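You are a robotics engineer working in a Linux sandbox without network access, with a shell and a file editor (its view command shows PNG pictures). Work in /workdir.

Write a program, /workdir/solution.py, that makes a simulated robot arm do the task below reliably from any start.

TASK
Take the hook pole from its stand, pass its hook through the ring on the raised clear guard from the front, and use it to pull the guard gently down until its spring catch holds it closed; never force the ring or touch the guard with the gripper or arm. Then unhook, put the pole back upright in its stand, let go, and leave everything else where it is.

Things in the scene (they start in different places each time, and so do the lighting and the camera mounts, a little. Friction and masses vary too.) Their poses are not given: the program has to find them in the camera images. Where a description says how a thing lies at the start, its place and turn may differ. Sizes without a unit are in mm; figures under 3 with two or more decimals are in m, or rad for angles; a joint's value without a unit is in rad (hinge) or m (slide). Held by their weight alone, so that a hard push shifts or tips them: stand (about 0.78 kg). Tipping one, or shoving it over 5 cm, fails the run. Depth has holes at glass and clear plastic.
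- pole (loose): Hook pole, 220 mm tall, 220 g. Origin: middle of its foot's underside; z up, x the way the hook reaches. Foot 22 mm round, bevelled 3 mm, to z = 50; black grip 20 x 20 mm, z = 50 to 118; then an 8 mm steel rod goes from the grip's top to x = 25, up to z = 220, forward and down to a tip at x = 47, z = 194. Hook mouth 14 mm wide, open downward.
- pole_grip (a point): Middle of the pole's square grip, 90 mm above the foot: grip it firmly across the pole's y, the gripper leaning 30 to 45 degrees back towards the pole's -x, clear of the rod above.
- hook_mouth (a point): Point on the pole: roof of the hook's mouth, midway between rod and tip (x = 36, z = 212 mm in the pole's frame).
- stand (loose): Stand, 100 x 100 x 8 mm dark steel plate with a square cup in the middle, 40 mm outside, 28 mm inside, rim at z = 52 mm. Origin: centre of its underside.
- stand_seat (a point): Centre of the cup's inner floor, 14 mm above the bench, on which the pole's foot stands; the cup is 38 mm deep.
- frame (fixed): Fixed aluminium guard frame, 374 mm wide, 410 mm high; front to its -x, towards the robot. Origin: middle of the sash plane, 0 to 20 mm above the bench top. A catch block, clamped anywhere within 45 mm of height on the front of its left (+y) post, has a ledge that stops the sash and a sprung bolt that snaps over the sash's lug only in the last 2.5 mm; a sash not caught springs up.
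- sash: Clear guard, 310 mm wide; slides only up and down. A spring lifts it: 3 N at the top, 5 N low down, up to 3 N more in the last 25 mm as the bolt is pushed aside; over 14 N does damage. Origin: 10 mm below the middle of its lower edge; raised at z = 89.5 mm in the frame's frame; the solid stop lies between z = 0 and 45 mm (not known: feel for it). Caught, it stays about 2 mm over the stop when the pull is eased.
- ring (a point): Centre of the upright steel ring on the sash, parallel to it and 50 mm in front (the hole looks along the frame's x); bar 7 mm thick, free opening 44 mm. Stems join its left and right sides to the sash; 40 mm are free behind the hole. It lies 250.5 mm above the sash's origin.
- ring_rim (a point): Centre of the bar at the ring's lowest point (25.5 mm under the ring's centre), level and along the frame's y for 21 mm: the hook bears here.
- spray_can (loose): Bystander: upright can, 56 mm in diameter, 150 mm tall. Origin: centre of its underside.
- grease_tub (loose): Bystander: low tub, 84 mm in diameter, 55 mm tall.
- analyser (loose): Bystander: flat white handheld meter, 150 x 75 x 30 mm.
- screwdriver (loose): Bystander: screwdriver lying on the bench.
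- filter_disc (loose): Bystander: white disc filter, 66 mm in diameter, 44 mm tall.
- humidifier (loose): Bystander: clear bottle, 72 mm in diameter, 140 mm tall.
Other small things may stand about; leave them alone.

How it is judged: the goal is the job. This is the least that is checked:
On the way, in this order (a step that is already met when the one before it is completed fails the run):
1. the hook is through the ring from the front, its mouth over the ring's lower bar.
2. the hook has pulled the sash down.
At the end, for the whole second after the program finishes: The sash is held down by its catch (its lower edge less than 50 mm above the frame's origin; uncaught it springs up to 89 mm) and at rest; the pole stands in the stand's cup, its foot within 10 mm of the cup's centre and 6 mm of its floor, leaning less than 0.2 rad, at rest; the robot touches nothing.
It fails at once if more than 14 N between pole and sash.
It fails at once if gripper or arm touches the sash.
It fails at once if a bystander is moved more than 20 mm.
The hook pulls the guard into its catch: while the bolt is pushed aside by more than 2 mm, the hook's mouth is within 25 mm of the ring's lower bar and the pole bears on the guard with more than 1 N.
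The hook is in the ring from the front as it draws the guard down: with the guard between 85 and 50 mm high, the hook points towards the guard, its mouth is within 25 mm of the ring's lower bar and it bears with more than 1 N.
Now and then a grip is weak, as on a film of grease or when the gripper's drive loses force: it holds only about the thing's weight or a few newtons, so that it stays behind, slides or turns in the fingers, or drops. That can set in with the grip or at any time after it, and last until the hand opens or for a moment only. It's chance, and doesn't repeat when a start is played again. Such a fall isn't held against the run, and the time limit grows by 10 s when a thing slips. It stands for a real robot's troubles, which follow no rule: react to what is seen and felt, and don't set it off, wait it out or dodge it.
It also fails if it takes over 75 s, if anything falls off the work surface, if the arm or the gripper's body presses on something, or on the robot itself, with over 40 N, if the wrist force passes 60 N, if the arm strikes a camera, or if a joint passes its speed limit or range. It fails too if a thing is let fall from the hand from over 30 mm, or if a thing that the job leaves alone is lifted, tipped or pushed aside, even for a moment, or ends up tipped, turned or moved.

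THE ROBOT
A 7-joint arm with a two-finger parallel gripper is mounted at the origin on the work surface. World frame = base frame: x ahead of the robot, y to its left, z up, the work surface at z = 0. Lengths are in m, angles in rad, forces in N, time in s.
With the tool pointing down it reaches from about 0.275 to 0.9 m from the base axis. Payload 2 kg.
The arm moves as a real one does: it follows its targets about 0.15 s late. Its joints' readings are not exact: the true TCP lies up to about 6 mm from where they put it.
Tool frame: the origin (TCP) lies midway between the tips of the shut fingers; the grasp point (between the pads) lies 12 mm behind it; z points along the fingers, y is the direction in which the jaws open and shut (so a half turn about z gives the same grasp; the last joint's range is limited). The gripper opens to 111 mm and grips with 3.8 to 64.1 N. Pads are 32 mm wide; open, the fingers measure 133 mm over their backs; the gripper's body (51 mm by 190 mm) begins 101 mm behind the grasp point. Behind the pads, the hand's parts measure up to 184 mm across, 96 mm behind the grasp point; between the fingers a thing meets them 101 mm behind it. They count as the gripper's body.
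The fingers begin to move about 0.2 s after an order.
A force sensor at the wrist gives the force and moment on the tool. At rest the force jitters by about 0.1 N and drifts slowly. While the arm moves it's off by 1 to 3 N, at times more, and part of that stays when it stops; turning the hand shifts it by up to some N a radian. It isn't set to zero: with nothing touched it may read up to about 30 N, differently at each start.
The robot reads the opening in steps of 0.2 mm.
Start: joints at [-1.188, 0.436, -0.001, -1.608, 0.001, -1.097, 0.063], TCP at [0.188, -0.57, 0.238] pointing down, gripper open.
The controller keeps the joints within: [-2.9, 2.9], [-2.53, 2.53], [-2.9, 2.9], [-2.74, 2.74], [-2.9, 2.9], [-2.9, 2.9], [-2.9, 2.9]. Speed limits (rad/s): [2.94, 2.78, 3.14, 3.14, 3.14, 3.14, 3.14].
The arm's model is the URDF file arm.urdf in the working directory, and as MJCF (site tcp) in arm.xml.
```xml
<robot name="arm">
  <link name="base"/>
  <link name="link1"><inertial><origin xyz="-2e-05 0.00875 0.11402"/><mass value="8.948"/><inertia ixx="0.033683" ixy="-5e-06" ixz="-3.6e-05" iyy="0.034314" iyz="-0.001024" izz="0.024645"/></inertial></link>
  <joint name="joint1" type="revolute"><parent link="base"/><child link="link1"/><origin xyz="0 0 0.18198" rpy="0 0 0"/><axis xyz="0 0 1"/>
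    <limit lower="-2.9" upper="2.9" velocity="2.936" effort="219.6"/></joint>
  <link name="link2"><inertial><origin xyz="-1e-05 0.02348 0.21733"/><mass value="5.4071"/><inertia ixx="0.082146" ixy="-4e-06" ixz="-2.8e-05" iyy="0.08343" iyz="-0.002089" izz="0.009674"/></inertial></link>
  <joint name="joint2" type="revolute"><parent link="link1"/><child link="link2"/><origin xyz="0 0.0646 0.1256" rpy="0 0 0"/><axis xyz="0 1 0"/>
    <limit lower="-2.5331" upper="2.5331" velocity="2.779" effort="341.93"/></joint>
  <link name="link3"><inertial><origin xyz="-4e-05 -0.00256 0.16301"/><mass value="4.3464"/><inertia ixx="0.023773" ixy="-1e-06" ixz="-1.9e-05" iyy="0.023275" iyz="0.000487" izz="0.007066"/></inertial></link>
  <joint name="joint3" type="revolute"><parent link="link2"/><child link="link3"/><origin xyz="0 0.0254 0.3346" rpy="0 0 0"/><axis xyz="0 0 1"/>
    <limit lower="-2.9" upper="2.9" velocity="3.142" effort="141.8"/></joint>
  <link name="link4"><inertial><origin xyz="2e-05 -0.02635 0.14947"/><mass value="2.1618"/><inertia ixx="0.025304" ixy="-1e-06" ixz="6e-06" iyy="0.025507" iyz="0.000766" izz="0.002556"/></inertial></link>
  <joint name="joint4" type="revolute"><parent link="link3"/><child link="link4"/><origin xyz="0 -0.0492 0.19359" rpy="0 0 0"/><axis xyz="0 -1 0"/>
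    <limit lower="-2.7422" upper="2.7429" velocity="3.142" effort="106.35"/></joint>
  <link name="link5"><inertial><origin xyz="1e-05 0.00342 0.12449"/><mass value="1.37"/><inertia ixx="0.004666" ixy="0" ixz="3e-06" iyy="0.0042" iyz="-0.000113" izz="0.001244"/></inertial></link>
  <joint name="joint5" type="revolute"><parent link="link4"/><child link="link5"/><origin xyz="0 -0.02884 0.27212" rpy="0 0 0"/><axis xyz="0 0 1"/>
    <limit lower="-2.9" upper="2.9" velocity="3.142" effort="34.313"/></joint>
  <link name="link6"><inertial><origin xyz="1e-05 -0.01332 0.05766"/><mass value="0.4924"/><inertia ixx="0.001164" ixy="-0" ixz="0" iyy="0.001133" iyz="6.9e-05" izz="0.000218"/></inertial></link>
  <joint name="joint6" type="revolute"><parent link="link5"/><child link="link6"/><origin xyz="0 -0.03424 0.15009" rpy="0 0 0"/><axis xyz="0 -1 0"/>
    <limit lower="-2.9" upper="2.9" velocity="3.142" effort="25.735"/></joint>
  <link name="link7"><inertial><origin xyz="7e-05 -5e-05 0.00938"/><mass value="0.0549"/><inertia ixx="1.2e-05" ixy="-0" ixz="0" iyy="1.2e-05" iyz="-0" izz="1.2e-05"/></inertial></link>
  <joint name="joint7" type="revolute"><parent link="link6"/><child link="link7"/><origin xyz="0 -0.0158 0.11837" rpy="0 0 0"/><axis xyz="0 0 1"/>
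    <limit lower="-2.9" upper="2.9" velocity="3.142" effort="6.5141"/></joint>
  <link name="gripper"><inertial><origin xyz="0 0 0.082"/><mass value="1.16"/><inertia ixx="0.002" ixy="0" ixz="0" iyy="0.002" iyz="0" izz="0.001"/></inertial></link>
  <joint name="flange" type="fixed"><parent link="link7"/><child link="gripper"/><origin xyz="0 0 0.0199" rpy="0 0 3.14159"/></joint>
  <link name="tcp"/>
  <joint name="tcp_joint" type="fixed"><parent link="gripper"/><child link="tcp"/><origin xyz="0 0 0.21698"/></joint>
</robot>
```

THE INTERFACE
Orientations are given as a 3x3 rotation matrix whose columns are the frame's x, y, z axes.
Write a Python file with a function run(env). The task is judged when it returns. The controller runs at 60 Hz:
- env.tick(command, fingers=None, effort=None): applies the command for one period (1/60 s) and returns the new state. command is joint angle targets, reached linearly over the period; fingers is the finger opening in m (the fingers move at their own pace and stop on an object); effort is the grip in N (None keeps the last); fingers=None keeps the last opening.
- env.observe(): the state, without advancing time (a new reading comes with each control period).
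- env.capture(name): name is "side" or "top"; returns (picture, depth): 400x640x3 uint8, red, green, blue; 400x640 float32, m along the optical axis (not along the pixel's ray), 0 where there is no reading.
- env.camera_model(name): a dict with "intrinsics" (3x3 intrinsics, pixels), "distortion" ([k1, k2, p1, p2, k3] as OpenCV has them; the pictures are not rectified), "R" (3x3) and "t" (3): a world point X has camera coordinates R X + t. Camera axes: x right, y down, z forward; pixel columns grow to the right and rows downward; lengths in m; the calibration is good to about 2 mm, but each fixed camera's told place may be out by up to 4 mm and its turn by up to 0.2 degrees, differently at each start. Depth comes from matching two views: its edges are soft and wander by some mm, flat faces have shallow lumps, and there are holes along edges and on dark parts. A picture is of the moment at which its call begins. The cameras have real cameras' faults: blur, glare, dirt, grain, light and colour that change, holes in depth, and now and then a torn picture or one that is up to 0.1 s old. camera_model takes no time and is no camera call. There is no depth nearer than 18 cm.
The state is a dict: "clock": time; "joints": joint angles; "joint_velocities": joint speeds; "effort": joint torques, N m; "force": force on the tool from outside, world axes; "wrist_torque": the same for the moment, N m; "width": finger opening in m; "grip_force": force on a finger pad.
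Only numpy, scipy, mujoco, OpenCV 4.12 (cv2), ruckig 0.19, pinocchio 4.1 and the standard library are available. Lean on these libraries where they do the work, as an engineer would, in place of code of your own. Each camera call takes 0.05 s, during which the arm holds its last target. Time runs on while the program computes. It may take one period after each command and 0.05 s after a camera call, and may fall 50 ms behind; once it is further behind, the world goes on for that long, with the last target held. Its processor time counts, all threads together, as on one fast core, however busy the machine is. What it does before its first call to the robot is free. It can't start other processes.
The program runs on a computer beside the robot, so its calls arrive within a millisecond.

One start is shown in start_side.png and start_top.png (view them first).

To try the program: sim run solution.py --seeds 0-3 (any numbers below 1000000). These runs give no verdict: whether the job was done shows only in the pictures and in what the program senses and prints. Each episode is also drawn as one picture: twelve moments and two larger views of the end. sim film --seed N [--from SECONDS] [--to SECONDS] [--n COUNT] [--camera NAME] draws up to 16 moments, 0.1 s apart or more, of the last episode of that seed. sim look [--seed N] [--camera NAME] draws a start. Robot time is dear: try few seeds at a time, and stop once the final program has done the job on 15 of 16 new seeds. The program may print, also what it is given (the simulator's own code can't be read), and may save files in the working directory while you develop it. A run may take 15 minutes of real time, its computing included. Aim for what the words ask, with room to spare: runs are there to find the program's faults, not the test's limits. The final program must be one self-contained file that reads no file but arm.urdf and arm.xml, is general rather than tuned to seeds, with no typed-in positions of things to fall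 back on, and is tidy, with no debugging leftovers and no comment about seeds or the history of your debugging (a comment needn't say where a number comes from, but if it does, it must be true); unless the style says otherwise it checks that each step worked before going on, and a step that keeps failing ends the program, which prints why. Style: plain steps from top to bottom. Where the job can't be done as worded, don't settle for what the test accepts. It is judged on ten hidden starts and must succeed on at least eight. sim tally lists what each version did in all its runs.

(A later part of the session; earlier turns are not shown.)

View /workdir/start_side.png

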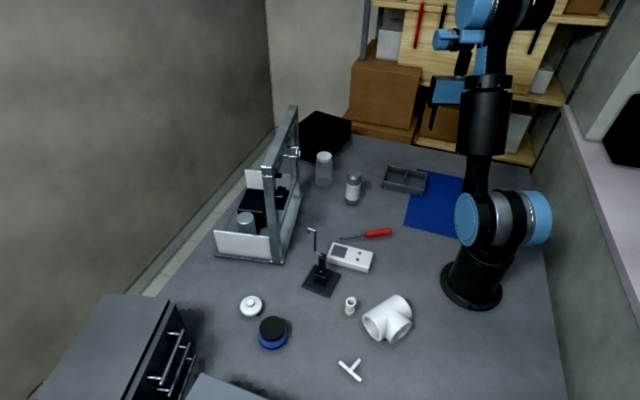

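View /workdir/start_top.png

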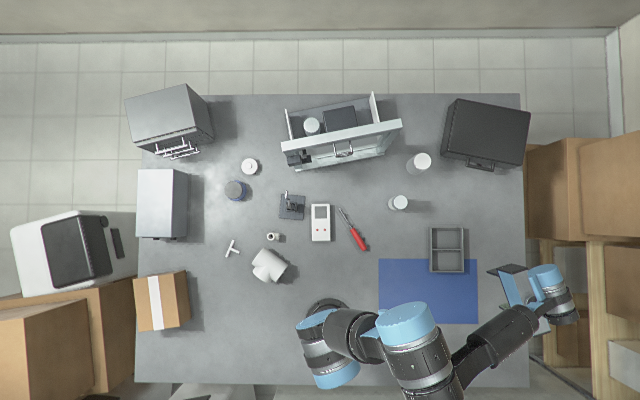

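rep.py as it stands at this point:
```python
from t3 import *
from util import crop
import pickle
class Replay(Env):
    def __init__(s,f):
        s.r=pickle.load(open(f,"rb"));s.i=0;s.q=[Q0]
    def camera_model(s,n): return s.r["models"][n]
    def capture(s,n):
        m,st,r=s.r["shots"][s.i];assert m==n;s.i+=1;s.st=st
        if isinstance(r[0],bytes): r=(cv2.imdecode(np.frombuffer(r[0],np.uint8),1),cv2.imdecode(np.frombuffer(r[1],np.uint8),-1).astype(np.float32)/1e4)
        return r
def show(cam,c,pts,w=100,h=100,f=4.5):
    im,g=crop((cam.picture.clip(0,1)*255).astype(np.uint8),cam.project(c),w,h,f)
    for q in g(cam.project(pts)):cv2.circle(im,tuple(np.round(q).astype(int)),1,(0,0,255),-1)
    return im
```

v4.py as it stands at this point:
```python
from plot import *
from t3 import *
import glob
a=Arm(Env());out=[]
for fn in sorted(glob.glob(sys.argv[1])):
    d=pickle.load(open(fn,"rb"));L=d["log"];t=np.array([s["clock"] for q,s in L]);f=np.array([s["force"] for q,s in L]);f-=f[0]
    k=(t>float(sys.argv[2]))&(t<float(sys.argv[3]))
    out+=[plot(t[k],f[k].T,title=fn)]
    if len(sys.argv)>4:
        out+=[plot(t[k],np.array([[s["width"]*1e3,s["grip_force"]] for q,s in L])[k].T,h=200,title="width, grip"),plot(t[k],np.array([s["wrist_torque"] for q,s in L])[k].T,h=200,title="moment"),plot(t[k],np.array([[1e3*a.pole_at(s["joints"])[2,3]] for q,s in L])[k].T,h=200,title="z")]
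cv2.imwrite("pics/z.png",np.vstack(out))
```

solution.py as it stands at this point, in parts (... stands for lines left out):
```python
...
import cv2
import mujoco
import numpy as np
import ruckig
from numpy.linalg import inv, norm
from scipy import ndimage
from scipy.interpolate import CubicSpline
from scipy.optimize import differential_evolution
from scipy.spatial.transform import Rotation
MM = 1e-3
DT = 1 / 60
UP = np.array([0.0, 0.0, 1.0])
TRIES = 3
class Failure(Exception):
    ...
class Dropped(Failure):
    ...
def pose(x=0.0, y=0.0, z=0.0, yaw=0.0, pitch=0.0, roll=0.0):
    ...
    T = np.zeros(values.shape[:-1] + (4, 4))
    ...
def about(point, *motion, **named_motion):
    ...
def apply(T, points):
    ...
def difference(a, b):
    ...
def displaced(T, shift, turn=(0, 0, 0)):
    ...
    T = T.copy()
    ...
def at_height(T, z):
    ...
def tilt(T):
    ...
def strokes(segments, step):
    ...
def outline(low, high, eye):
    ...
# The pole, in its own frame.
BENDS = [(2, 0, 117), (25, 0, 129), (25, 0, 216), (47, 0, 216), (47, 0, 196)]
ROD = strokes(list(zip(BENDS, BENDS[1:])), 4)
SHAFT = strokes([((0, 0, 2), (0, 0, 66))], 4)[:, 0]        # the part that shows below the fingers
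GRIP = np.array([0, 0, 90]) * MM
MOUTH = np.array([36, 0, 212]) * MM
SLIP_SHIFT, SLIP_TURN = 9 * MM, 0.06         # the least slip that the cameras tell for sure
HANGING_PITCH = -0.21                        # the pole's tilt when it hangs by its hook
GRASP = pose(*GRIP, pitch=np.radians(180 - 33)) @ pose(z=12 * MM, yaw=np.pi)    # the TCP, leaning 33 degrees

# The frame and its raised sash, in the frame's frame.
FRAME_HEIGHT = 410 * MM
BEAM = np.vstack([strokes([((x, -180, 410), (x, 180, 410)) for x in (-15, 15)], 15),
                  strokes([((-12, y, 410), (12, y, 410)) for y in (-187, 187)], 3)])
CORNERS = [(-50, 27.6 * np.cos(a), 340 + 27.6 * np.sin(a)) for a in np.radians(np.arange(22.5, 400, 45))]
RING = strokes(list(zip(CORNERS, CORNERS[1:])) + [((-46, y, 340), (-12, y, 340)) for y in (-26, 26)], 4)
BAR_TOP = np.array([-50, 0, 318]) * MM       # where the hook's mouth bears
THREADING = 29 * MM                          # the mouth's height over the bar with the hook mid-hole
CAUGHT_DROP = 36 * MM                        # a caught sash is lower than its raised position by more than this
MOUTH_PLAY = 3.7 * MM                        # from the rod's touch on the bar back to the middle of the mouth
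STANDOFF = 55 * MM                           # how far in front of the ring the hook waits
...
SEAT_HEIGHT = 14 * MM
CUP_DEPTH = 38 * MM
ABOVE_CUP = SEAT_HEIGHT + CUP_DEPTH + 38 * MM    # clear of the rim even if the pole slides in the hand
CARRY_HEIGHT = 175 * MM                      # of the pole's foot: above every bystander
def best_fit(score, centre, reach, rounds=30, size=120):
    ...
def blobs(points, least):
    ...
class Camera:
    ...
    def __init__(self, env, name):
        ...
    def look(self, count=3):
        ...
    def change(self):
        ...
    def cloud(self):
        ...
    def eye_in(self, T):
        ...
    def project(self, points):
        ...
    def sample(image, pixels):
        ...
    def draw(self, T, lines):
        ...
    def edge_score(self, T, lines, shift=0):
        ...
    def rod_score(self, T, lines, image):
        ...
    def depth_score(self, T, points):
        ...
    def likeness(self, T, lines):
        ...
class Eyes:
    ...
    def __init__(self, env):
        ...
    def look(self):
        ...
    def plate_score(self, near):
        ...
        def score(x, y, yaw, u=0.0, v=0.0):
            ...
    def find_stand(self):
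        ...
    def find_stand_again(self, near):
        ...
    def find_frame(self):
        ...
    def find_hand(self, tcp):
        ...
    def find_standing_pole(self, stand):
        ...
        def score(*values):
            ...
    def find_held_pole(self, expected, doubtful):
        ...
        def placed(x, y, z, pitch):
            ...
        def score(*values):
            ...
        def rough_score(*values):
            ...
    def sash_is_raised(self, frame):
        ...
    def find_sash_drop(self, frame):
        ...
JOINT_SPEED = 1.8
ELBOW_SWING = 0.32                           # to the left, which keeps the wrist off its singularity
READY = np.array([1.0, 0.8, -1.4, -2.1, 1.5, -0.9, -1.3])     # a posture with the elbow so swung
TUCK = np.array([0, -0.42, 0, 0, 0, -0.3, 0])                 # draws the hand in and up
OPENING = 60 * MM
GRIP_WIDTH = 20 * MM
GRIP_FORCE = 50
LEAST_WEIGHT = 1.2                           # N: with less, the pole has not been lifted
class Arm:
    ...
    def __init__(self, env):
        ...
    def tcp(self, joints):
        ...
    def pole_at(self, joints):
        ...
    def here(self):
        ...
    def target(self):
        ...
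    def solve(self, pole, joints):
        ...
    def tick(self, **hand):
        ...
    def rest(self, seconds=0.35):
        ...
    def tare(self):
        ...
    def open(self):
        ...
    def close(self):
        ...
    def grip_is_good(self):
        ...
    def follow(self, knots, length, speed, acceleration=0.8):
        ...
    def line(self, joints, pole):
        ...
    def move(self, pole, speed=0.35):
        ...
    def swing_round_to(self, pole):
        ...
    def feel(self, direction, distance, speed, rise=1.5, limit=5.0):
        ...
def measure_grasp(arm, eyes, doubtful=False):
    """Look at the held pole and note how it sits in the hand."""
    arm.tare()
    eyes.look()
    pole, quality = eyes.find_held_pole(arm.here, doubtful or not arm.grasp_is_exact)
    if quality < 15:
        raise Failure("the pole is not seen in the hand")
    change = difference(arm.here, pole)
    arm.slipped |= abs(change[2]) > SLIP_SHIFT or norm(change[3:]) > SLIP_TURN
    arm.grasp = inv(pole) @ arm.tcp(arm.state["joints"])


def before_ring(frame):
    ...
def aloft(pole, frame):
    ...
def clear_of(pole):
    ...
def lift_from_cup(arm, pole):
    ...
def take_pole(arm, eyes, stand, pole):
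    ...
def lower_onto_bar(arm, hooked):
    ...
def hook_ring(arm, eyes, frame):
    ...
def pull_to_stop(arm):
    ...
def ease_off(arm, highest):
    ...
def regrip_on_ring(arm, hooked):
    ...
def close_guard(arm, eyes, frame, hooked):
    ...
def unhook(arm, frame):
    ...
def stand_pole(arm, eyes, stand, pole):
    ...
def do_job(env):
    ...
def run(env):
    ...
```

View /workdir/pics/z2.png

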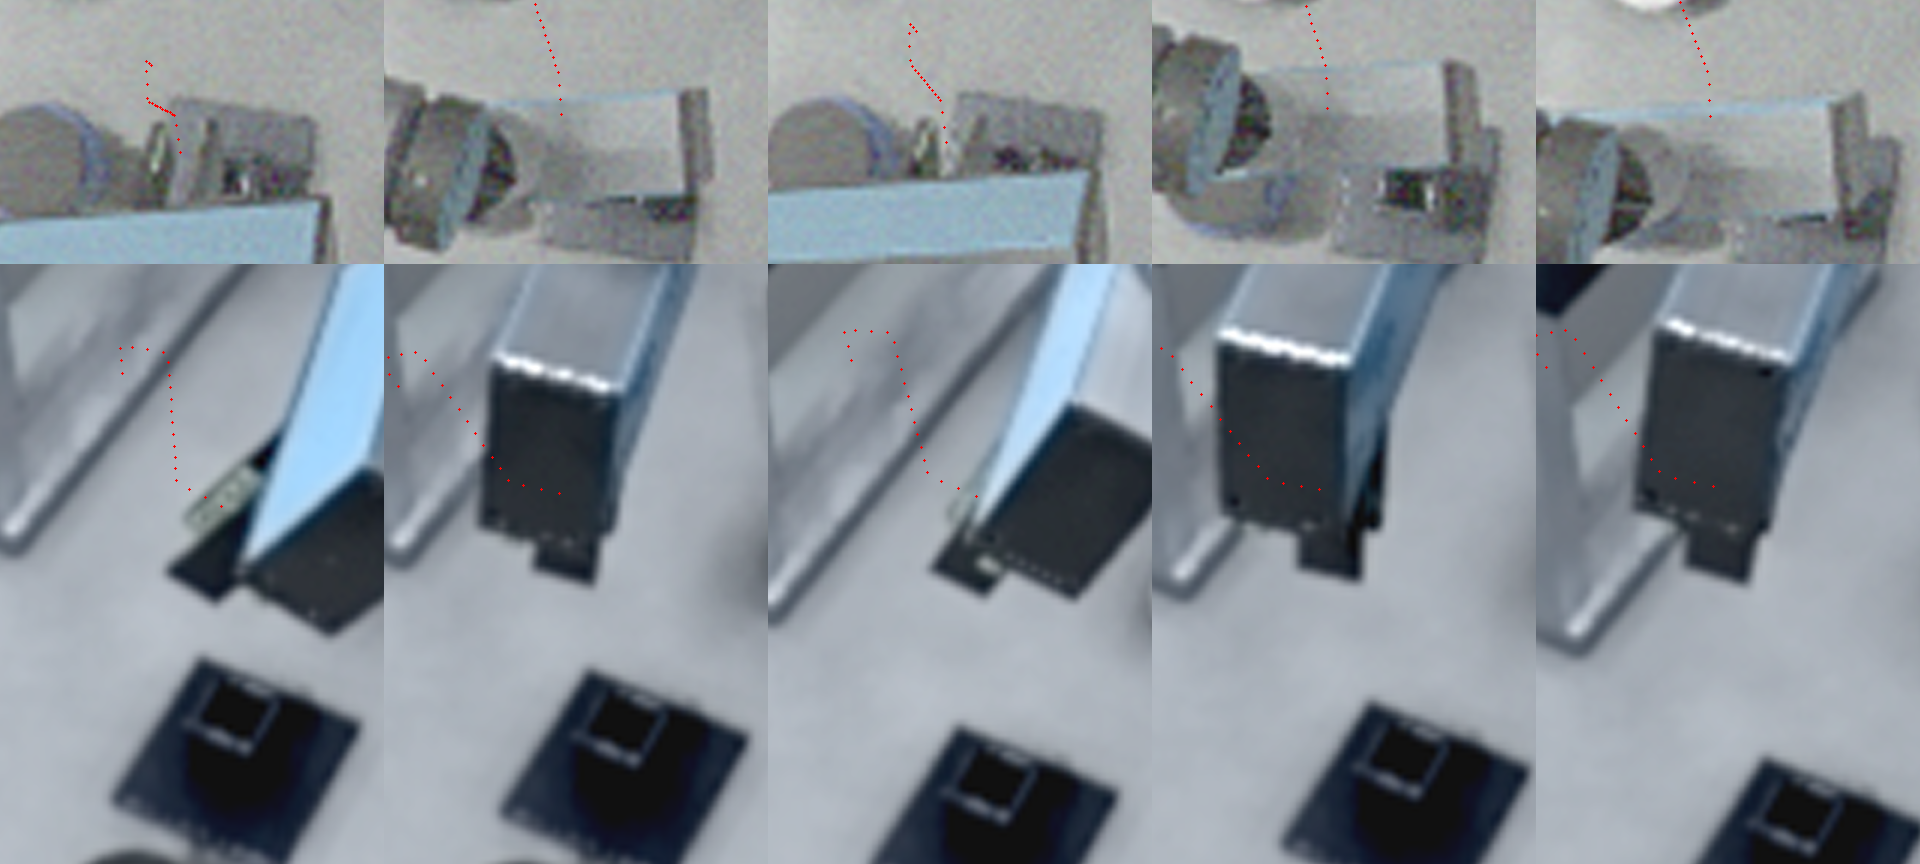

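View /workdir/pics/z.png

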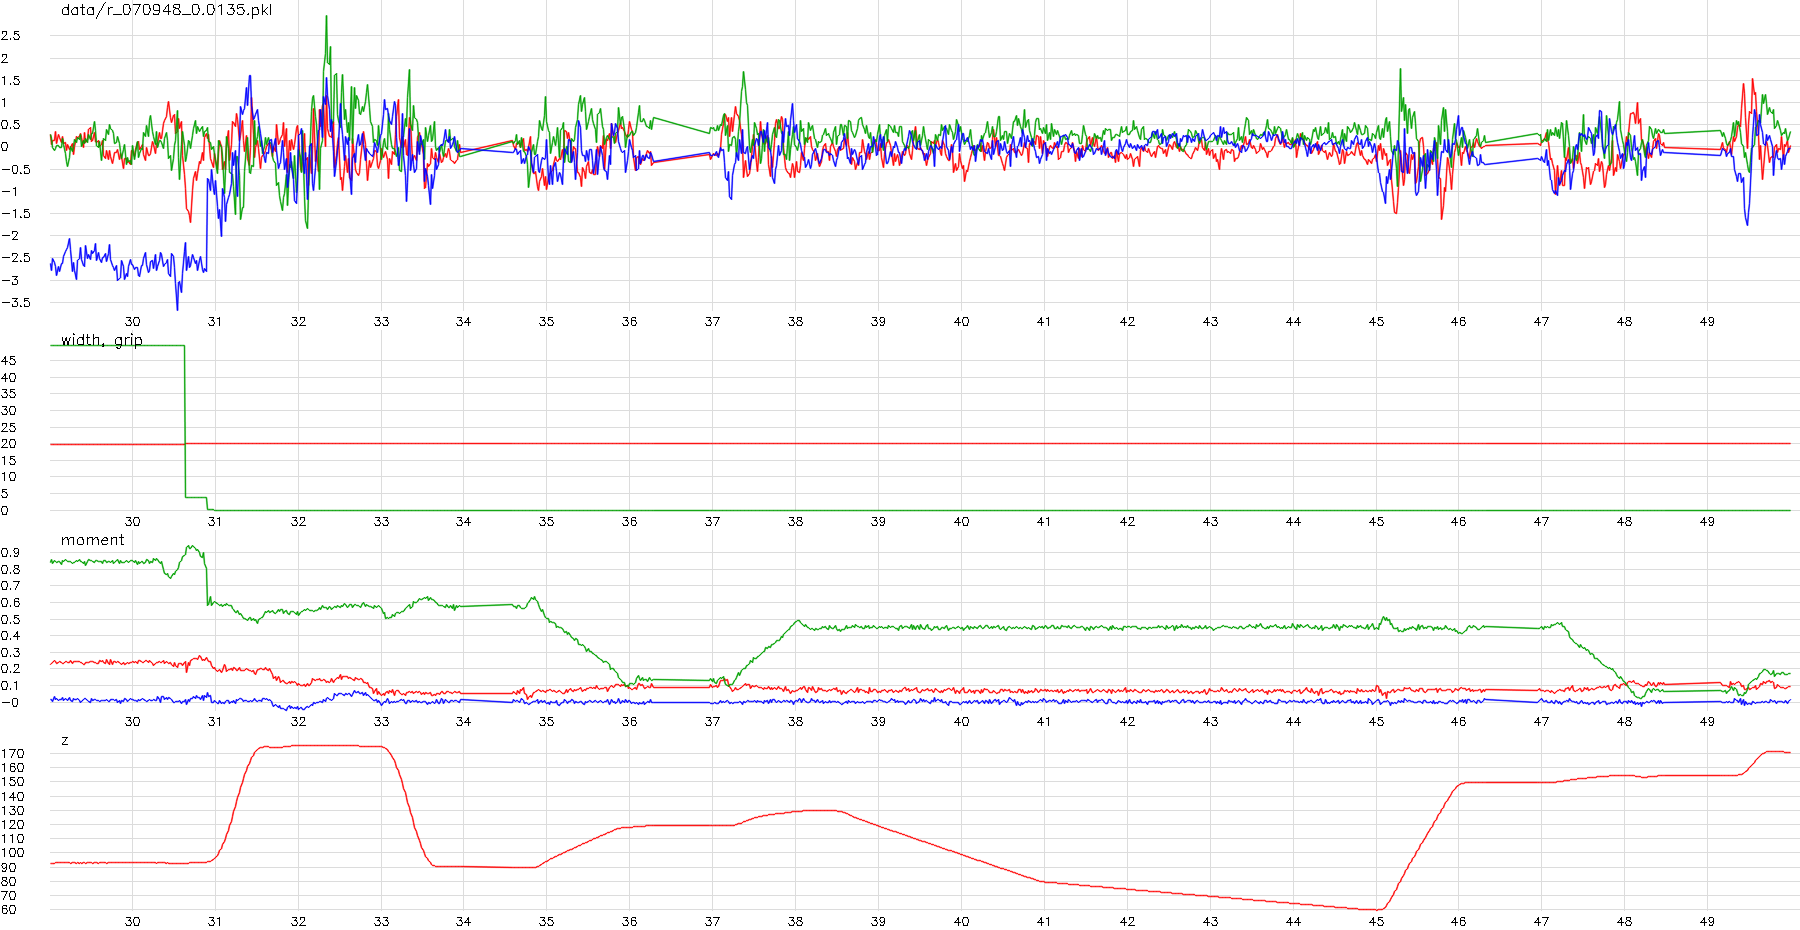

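```bash
cd /workdir; mv data/r_* old/; sed -i 's/HANGING_PITCH = -0.21/HANGING_PITCH = -0.26/; s/if quality < 15:/if quality < 21:/' solution.py; cat solution.py wrap.py > dev.py; sim run dev.py --seeds 14-25 | grep -v -e drawn -e printed -e " hand \["
```

```text
seed 14: ran (43.48 s, 2.19 s of it while the program computed)
  peaks (forces smoothed over 0.04 s; joint_speed as a share of its limit): {'wrist_N': 5.66, 'joint_speed': 0.45}
      0.9 stand [0.5594, -0.2347] -0.8628 -1.2984 56.2231
      1.1 frame 0.6908 -0.0159 0.0084 0.0117 0.148 88.9057
      1.2 pole [-0.0, 0.0018, -0.0607] 38.3173 [-0.0033, 0.0039, -0.0742, 0.0287, 0.0264] 39.32
      6.4 width 0.02
      7.3 weight 2.7416 49.9462
     11.7 held 0.0017 -0.0005 36.955 [0.0014, -0.0026, -0.0029, 0.0059] 39.63
     15.5 touch True 0.0035
     18.2 bar True 0.0018
     20.5 bolt 0.0323
     25.4 stop True 0.0285
     25.9 eased 0.0058
     34.5 held -0.0016 -0.0027 28.0491 [-0.0015, -0.0031, 0.0003, 0.025] 28.7581
     34.5 stand moved 0.0003 0.0012 -0.0111 47.4119
     38.9 floor -0.0001 [-0.3609, 0.452, 4.6166]
     41.5 stand moved -0.0002 -0.0001 -0.0119 57.475
     41.7 pole [0.0021, 0.0007, -0.0048] 37.2993 [-0.0027, 0.004, -0.0477, 0.0227, 0.0116] 37.3458
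     41.7 ring likeness 0.1332
     41.7 Done: the guard is closed and the pole is back in its stand.
    log 071110_0.0123
seed 15: ran (53.96 s, 2.34 s of it while the program computed)
  peaks (forces smoothed over 0.04 s; joint_speed as a share of its limit): {'wrist_N': 9.14, 'joint_speed': 0.49}
      1.0 stand [0.4601, -0.1837] 0.3554 0.1548 54.1263
      1.1 frame 0.6138 -0.0116 0.0023 0.0031 -0.1808 96.0836
      1.2 pole [-0.0001, 0.0014, -0.1348] 45.7962 [-0.001, 0.004, -0.094, 0.0076, 0.0207] 46.3079
      6.3 width 0.0197
      7.3 weight 1.704 49.6652
     11.7 held 0.0035 0.0022 25.3653 [-0.004, 0.0019, 0.0033, 0.0822] 28.1934
     14.9 touch False 0.0003
     17.4 bar True 0.003
     17.7 eased 0.0018
     19.0 ring likeness 0.9472
     19.0 The pole has slipped; hanging it on the ring to grip it again.
     23.1 width 0.0197
     23.8 weight 1.8742
     26.2 bar True -0.0004
     29.9 bolt 0.051
     34.5 stop True 0.0282
     35.0 eased 0.0048
     42.8 held -0.0036 0.0003 34.7351 [-0.0022, -0.0026, -0.0113, -0.0227] 36.9779
     42.8 stand moved 0.0006 -0.0012 0.0378 46.925
     49.2 floor -0.0093 [-1.208, 0.3439, 3.9445]
     51.9 stand moved -0.0001 0.0003 -0.001 54.6765
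     52.0 pole [0.0034, 0.0023, -0.2197] 47.0096 [0.0005, 0.0039, -0.0731, 0.0218, 0.034] 48.1017
     52.0 ring likeness -0.006
     52.0 Done: the guard is closed and the pole is back in its stand.
    log 071117_0.0157
seed 16: ran (45.44 s, 2.23 s of it while the program computed)
  peaks (forces smoothed over 0.04 s; joint_speed as a share of its limit): {'wrist_N': 6.18, 'joint_speed': 0.62}
      0.9 stand [0.327, 0.4009] -1.4445 -0.9571 81.4366
      1.0 frame 0.5756 0.104 -0.0013 -0.0007 -0.0593 96.0683
      1.2 pole [0.0003, 0.0016, -0.035] 51.9281 [-0.0024, 0.004, 0.0285, 0.0174, 0.0264] 55.3292
      6.7 width 0.02
      7.7 weight 3.0452 49.9997
     12.4 held -0.0006 0.0019 43.3144 [0.0003, -0.003, -0.0061, -0.0009] 45.6476
     16.3 touch True 0.0036
     19.0 bar True 0.0018
     22.8 bolt 0.0543
     27.6 stop True 0.0283
     28.0 eased 0.0038
     36.7 held -0.0003 -0.0043 41.6486 [-0.0, -0.0014, -0.0047, -0.0088] 42.7677
     36.7 stand moved 0.0 0.0004 -0.0058 77.7184
     40.8 floor 0.0017 [-0.7121, -0.0626, 3.3249]
     43.5 stand moved 0.0 0.0003 -0.0008 81.4748
     43.6 pole [0.0018, 0.004, 0.0593] 49.5012 [-0.0024, 0.004, 0.1477, 0.0309, 0.0282] 50.4673
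     43.6 ring likeness 0.1317
     43.6 Done: the guard is closed and the pole is back in its stand.
    log 071110_0.0314
seed 17: ran (44.24 s, 2.38 s of it while the program computed)
  peaks (forces smoothed over 0.04 s; joint_speed as a share of its limit): {'wrist_N': 6.34, 'joint_speed': 0.54}
      1.1 stand [0.4148, -0.2547] -1.3688 -1.8624 60.7929
      1.2 frame 0.6885 -0.0432 0.0062 0.0075 -0.0508 74.0998
      1.3 pole [0.0001, 0.0021, -0.0315] 44.8186 [0.0011, 0.0038, 0.0238, -0.0081, 0.0192] 45.1408
      6.6 width 0.0197
      7.5 weight 2.5729 49.4857
     12.1 held -0.0001 -0.0079 39.121 [-0.0002, -0.0084, 0.0016, 0.0106] 39.6663
     15.9 touch True 0.0032
     18.6 bar True 0.0018
     21.0 bolt 0.0342
     25.8 stop True 0.0284
     26.3 eased 0.0057
     35.1 held 0.0004 0.001 31.5081 [0.0002, 0.0, -0.0033, -0.0033] 32.4954
     35.1 stand moved -0.0004 0.0009 -0.0027 57.0139
     39.5 floor -0.0003 [-0.4138, 0.0866, 3.4466]
     42.2 stand moved -0.0003 0.0012 0.0065 59.6662
     42.4 pole [0.0003, 0.0023, -0.0035] 40.3546 [0.0018, 0.0035, 0.0936, -0.0118, 0.0159] 40.561
     42.4 ring likeness 0.0074
     42.4 Done: the guard is closed and the pole is back in its stand.
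    log 071108_0.0181
seed 18: ran (44.08 s, 2.17 s of it while the program computed)
  peaks (forces smoothed over 0.04 s; joint_speed as a share of its limit): {'wrist_N': 6.07, 'joint_speed': 0.48}
      0.9 stand [0.4837, -0.2232] 0.2224 0.4832 59.5884
      1.0 frame 0.6342 -0.0044 0.0008 0.0028 -0.1688 90.229
      1.2 pole [-0.0005, 0.002, -0.0214] 43.9971 [-0.0012, 0.0038, 0.0136, 0.0057, 0.0163] 44.3319
      6.4 width 0.0204
      7.3 weight 1.8752 49.9895
     11.9 held 0.0003 0.0011 36.2236 [0.0002, -0.0, -0.0043, 0.0065] 38.039
     16.0 touch True 0.0051
     18.7 bar True 0.002
     21.0 bolt 0.0313
     25.8 stop True 0.0283
     26.3 eased 0.0059
     35.1 held 0.0003 0.0011 33.7953 [0.0008, -0.0017, -0.003, -0.0048] 34.694
     35.1 stand moved -0.0002 0.0033 -0.0187 53.8917
     39.4 floor -0.0001 [-0.8456, -0.3204, 4.2941]
     42.1 stand moved 0.0003 -0.0009 0.0038 60.8585
     42.3 pole [-0.0014, 0.0017, 0.0561] 40.9122 [-0.0013, 0.0039, 0.3333, -0.0106, 0.0497] 41.3591
     42.3 ring likeness 0.0873
     42.3 Done: the guard is closed and the pole is back in its stand.
    log 071200_0.0113
seed 19: ran (52.63 s, 2.25 s of it while the program computed)
  peaks (forces smoothed over 0.04 s; joint_speed as a share of its limit): {'wrist_N': 8.0, 'joint_speed': 0.57}
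      0.9 stand [0.3553, -0.2602] -0.2149 -0.4603 50.3873
      1.0 frame 0.5703 0.1404 0.0059 0.0017 -0.1722 100.41
      1.1 pole [-0.0011, -0.0002, 0.0045] 40.1605 [0.002, 0.0022, 0.3415, -0.0296, 0.0767] 40.7157
      6.5 width 0.0197
      7.4 weight 2.7598 49.5814
     12.8 held 0.0053 -0.0033 30.9334 [0.0012, -0.0092, 0.0024, 0.085] 44.9493
     16.0 touch False 0.0003
     18.5 bar True 0.0027
     18.8 eased 0.0022
     20.1 ring likeness 0.9005
     20.1 The pole has slipped; hanging it on the ring to grip it again.
     24.2 width 0.0197
     24.9 weight 2.7577
     27.3 bar True -0.0009
     30.3 bolt 0.0417
     34.9 stop True 0.0282
     35.4 eased 0.0047
     44.2 held -0.003 0.0065 33.8817 [-0.0018, 0.0016, 0.0022, -0.0046] 35.3362
     44.3 stand moved -0.0019 -0.006 -0.0347 51.3167
     47.9 floor 0.0039 [-0.6154, 0.5573, 6.6218]
     50.5 stand moved -0.0028 -0.0058 -0.0289 52.7174
     50.7 pole [0.0008, 0.0027, -0.0616] 39.2795 [0.0009, 0.004, 0.0471, 0.0009, -0.0005] 39.8661
     50.7 ring likeness 0.0461
     50.7 Done: the guard is closed and the pole is back in its stand.
    log 071207_0.0042
seed 20: ran (55.5 s, 3.55 s of it while the program computed)
  peaks (forces smoothed over 0.04 s; joint_speed as a share of its limit): {'wrist_N': 14.65, 'joint_speed': 0.54}
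      0.9 stand [0.5172, -0.4072] -1.1939 -0.1318 54.3473
      1.0 frame 0.6166 -0.0218 -0.0011 0.0009 0.0083 89.2811
      1.1 pole [0.0, 0.0027, 0.0251] 42.1665 [0.0015, 0.0016, 0.1029, -0.0071, 0.0046] 42.0667
      6.4 width 0.02
      7.3 weight 2.6596 49.2329
     12.3 held 0.0038 0.0058 37.6909 [0.0027, 0.0049, -0.0082, 0.0361] 42.0418
     15.9 touch True 0.0027
     18.6 bar True 0.0027
     23.0 bolt 0.0617
     27.8 stop True 0.0282
     28.2 eased 0.0037
     37.1 held 0.0003 -0.0013 24.4752 [-0.0031, -0.0003, 0.0024, 0.0343] 26.0956
     37.2 stand moved -0.0014 0.0038 -0.0223 53.4151
     38.7 floor 0.0373 [-0.7562, -0.0553, 5.9]
     38.7 The foot did not reach the cup's floor; looking again.
     40.4 held -0.0026 0.0021 25.1037 [-0.0052, 0.0021, 0.0005, 0.0333] 26.5604
     40.4 stand moved 0.0013 -0.0009 0.0318 53.1798
     42.1 floor 0.0348 [-1.6601, 1.5912, 4.0173]
     42.1 The foot did not reach the cup's floor; looking again.
     43.8 held 0.0017 -0.0031 24.7764 [0.0012, -0.0011, 0.0035, 0.0095] 26.0486
     43.9 stand moved -0.0012 -0.0014 -0.0201 53.502
     45.3 floor 0.0413 [-2.098, 0.4103, 11.0318]
     45.3 The foot did not reach the cup's floor; looking again.
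     46.9 held 0.0006 0.0004 23.7413 [0.0016, -0.0008, -0.0027, -0.0129] 24.2389
     46.9 stand moved 0.0021 0.0002 0.022 52.2846
     50.5 floor 0.0039 [-1.0618, 1.6519, 3.5022]
     53.2 stand moved -0.0007 -0.0006 -0.0059 54.3553
     53.4 pole [-0.0009, 0.0004, -0.0262] 41.2805 [-0.0001, 0.0037, 0.0638, -0.0077, 0.0307] 41.5072
     53.4 ring likeness 0.0739
     53.4 Done: the guard is closed and the pole is back in its stand.
    log 071213_0.0160
seed 21: ran (44.55 s, 2.3 s of it while the program computed)
  peaks (forces smoothed over 0.04 s; joint_speed as a share of its limit): {'wrist_N': 6.23, 'joint_speed': 0.5}
      1.0 stand [0.5351, -0.2266] 2.1013 0.096 58.5809
      1.1 frame 0.6947 0.0202 0.0073 0.0127 -0.1618 89.4921
      1.2 pole [0.0005, 0.0027, -0.2335] 43.6236 [0.0003, 0.0039, -0.1913, 0.0026, 0.0111] 43.7813
      6.5 width 0.0197
      7.4 weight 2.3751 49.8502
     12.0 held 0.0002 -0.0003 32.4773 [0.0001, -0.0, 0.0011, 0.0412] 34.2668
     14.8 touch True -0.0014
     17.5 bar True 0.0028
     21.3 bolt 0.0532
     26.1 stop True 0.0283
     26.6 eased 0.0056
     35.5 held 0.0037 0.0009 27.1123 [0.0012, 0.0002, 0.0, 0.0372] 28.2649
     35.6 stand moved 0.0002 -0.0009 0.011 44.6316
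     39.9 floor 0.0 [0.0165, 0.086, 3.5165]
     42.5 stand moved -0.0007 0.001 -0.0161 58.0042
     42.7 pole [-0.0031, 0.0004, -0.2748] 43.3985 [-0.0038, 0.0007, -0.2789, 0.0044, -0.0007] 43.4868
     42.7 ring likeness -0.2405
     42.7 Done: the guard is closed and the pole is back in its stand.
    log 071204_0.0005
seed 22: ran (53.33 s, 2.23 s of it while the program computed)
  peaks (forces smoothed over 0.04 s; joint_speed as a share of its limit): {'wrist_N': 7.13, 'joint_speed': 0.43}
      0.9 stand [0.5881, -0.2228] 0.3436 0.346 53.9807
      1.0 frame 0.6967 -0.02 -0.0028 -0.0001 0.0617 83.7284
      1.1 pole [0.0022, 0.0023, -0.0915] 41.838 [0.0009, 0.0039, 0.004, 0.0071, 0.0278] 41.984
      6.4 width 0.02
      7.3 weight 2.0095 49.4252
     11.7 held 0.0075 0.008 35.2306 [-0.0007, 0.0087, -0.0014, 0.0986] 44.5812
     14.9 touch False 0.0003
     17.8 bar True -0.0012
     18.1 eased 0.0016
     19.4 ring likeness 0.9598
     19.4 The pole has slipped; hanging it on the ring to grip it again.
     23.4 width 0.0197
     24.1 weight 1.8361
     26.5 bar True -0.0004
     30.6 bolt 0.057
     35.4 stop True 0.0282
     35.9 eased 0.0055
     43.7 held -0.0032 -0.0028 28.19 [-0.0028, -0.0019, 0.0033, -0.0002] 28.6539
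     43.7 stand moved -0.0029 0.0073 0.0817 46.5085
     48.6 floor -0.0025 [-0.6042, 0.2659, 3.01]
     51.2 stand moved -0.0024 0.0064 0.0122 54.5818
     51.4 pole [0.0021, 0.0029, -0.1384] 40.7672 [0.0012, 0.0039, -0.1016, 0.007, 0.0117] 41.0352
     51.4 ring likeness 0.0802
     51.4 Done: the guard is closed and the pole is back in its stand.
    log 071254_0.0263
seed 23: ran (45.3 s, 2.13 s of it while the program computed)
  peaks (forces smoothed over 0.04 s; joint_speed as a share of its limit): {'wrist_N': 5.91, 'joint_speed': 0.62}
      0.8 stand [0.4823, 0.3546] 1.34 1.0098 68.2582
      0.9 frame 0.6772 -0.0224 0.0011 -0.0007 -0.1546 85.6825
      1.1 pole [0.0006, 0.0022, -0.0639] 43.1063 [-0.0025, 0.004, 0.0195, 0.0282, 0.0245] 44.6433
      6.5 width 0.0197
      7.4 weight 2.7108 49.7357
     12.3 held 0.0053 -0.0011 36.9886 [0.0056, -0.0017, -0.0019, -0.0037] 37.6686
     16.8 touch True 0.0071
     19.7 bar True -0.0001
     21.9 bolt 0.0309
     26.6 stop True 0.0282
     27.1 eased 0.0058
     36.2 held -0.0032 0.0013 35.0287 [-0.0036, 0.0013, 0.0025, 0.0114] 35.4974
     36.2 stand moved -0.0002 0.0007 -0.0033 61.7775
     40.6 floor 0.0 [-0.5356, 0.062, 2.4949]
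     43.3 stand moved -0.0 0.0002 0.0029 69.0654
     43.4 pole [-0.0012, -0.0013, -0.0812] 41.8567 [-0.0038, 0.004, 0.0101, 0.0216, 0.0401] 43.5887
     43.4 ring likeness 0.1688
     43.4 Done: the guard is closed and the pole is back in its stand.
    log 071250_0.0066
seed 24: ran (45.58 s, 2.18 s of it while the program computed)
  peaks (forces smoothed over 0.04 s; joint_speed as a share of its limit): {'wrist_N': 6.6, 'joint_speed': 0.62}
      0.9 stand [0.5643, 0.2995] -0.9599 -2.4536 64.9264
      1.0 frame 0.6657 -0.0062 0.0072 0.0075 0.0067 91.333
      1.2 pole [0.0003, 0.0013, -0.1627] 48.1212 [-0.0011, 0.0017, -0.1788, 0.0053, -0.0024] 48.178
      6.6 width 0.0197
      7.5 weight 1.9701 49.9994
     12.3 held 0.0007 0.0026 32.9748 [0.0009, 0.0001, -0.0027, 0.0169] 33.9866
     16.1 touch True 0.0031
     18.8 bar True 0.0015
     22.1 bolt 0.0467
     26.9 stop True 0.0283
     27.4 eased 0.0058
     36.5 held -0.0013 -0.0026 34.9869 [-0.0009, -0.0017, 0.0015, -0.0169] 35.8609
     36.6 stand moved 0.0013 0.0016 -0.0178 66.9483
     40.9 floor 0.0 [-0.5781, 0.4109, 2.5603]
     43.6 stand moved 0.0 -0.0 -0.009 64.6917
     43.8 pole [0.0014, 0.0019, -0.1429] 46.529 [-0.0031, 0.0039, -0.1595, 0.0338, 0.0127] 46.6059
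     43.8 ring likeness -0.0435
     43.8 Done: the guard is closed and the pole is back in its stand.
    log 071252_0.0170
seed 25: ran (48.83 s, 2.65 s of it while the program computed)
  peaks (forces smoothed over 0.04 s; joint_speed as a share of its limit): {'wrist_N': 6.53, 'joint_speed': 0.62}
      1.0 stand [0.5312, 0.2156] -0.9061 0.7277 62.3378
      1.1 frame 0.6705 -0.1591 0.0044 -0.0001 -0.0512 87.8659
      1.2 pole [0.0031, -0.0026, 0.0378] 45.2375 [0.0022, 0.0008, 0.0963, 0.0031, 0.027] 45.6165
      6.5 width 0.0197
      7.4 weight 1.6996 49.7423
     12.3 held 0.0014 -0.007 27.9452 [-0.0027, -0.0008, 0.0079, 0.0169] 33.7424
     16.8 touch True 0.0071
     19.7 bar True -0.0006
     21.6 bolt 0.0261
     26.3 stop True 0.0282
     26.8 eased 0.0058
     35.9 held -0.0001 0.0029 32.1638 [-0.0031, 0.0074, -0.0045, 0.0017] 38.0348
     36.0 stand moved 0.0005 0.0006 -0.0259 54.2393
     37.7 floor 0.0343 [0.6415, -2.666, 3.6994]
     37.7 The foot did not reach the cup's floor; looking again.
     39.4 held -0.0023 0.004 36.6537 [-0.0024, 0.0037, -0.0021, 0.0031] 38.1694
     39.4 stand moved -0.003 0.0014 0.0278 54.163
     44.1 floor -0.0021 [-0.5891, 0.1083, 3.8541]
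     46.8 stand moved -0.0023 0.0024 -0.0061 63.1814
     47.0 pole [-0.0011, 0.0017, 0.2196] 43.1755 [-0.0005, -0.0009, 0.1976, -0.001, -0.0165] 43.7799
     47.0 ring likeness 0.0424
     47.0 Done: the guard is closed and the pole is back in its stand.
    log 071304_0.0180
12 run
```

```bash
cd /workdir; cat > t12.py <<'E'
from rep import *
import glob,solution,sys
solution.print=lambda *a:None
rows=[];r2=[]
for tag in("0.0157","0.0042","0.0263","0.0160","0.0181","0.0180"):
    env=Replay(glob.glob(f"data/r_*{tag}*")[0]);a=Arm(env);e=Eyes(env);S=e.find_stand();F=e.find_frame();P=e.find_standing_pole(S)
    e.look();T=a.tcp(env.st["joints"]);sh=e.find_hand(T);print(tag,sh);U=pose(*sh)@T;a.grasp=pose(y=-sh@P[:3,1])@GRASP
    col=[show(c,apply(U,[0,0,-.1]),np.vstack([apply(P,ROD[::2,0]),apply(U,strokes(outline((-25,-94,-215),(25,94,-120),c.eye_in(U)),8)[:,0])]),92,85,3.6) for c in e.both]
    e.look();T=a.pole_at(env.st["joints"])
    col+=[show(c,apply(T,[.02,0,.11 if k else .16]),apply(T,ROD[::2,0]),46,36 if k==0 else 76,7.2) for k,c in enumerate(e.both)]
    rows.append(np.vstack(col))
cv2.imwrite("pics/z2.png",np.hstack(rows))
E
python3 t12.py; mkdir -p tmp; for t in 0.0157 0.0042 0.0263 0.0181; do cp data/r_*$t* tmp/; done; python3 v4.py "tmp/*" 5 16
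```

View /workdir/pics/z2.png

View /workdir/pics/z.png

```text
0.0157 [-0.004  0.002  0.003]
0.0042 [0.001 0.012 0.012]
0.0263 [-0.003 -0.009  0.   ]
0.0160 [-0.003 -0.009 -0.   ]
0.0181 [-0.006  0.003  0.007]
0.0180 [-0.004 -0.     0.004]
```

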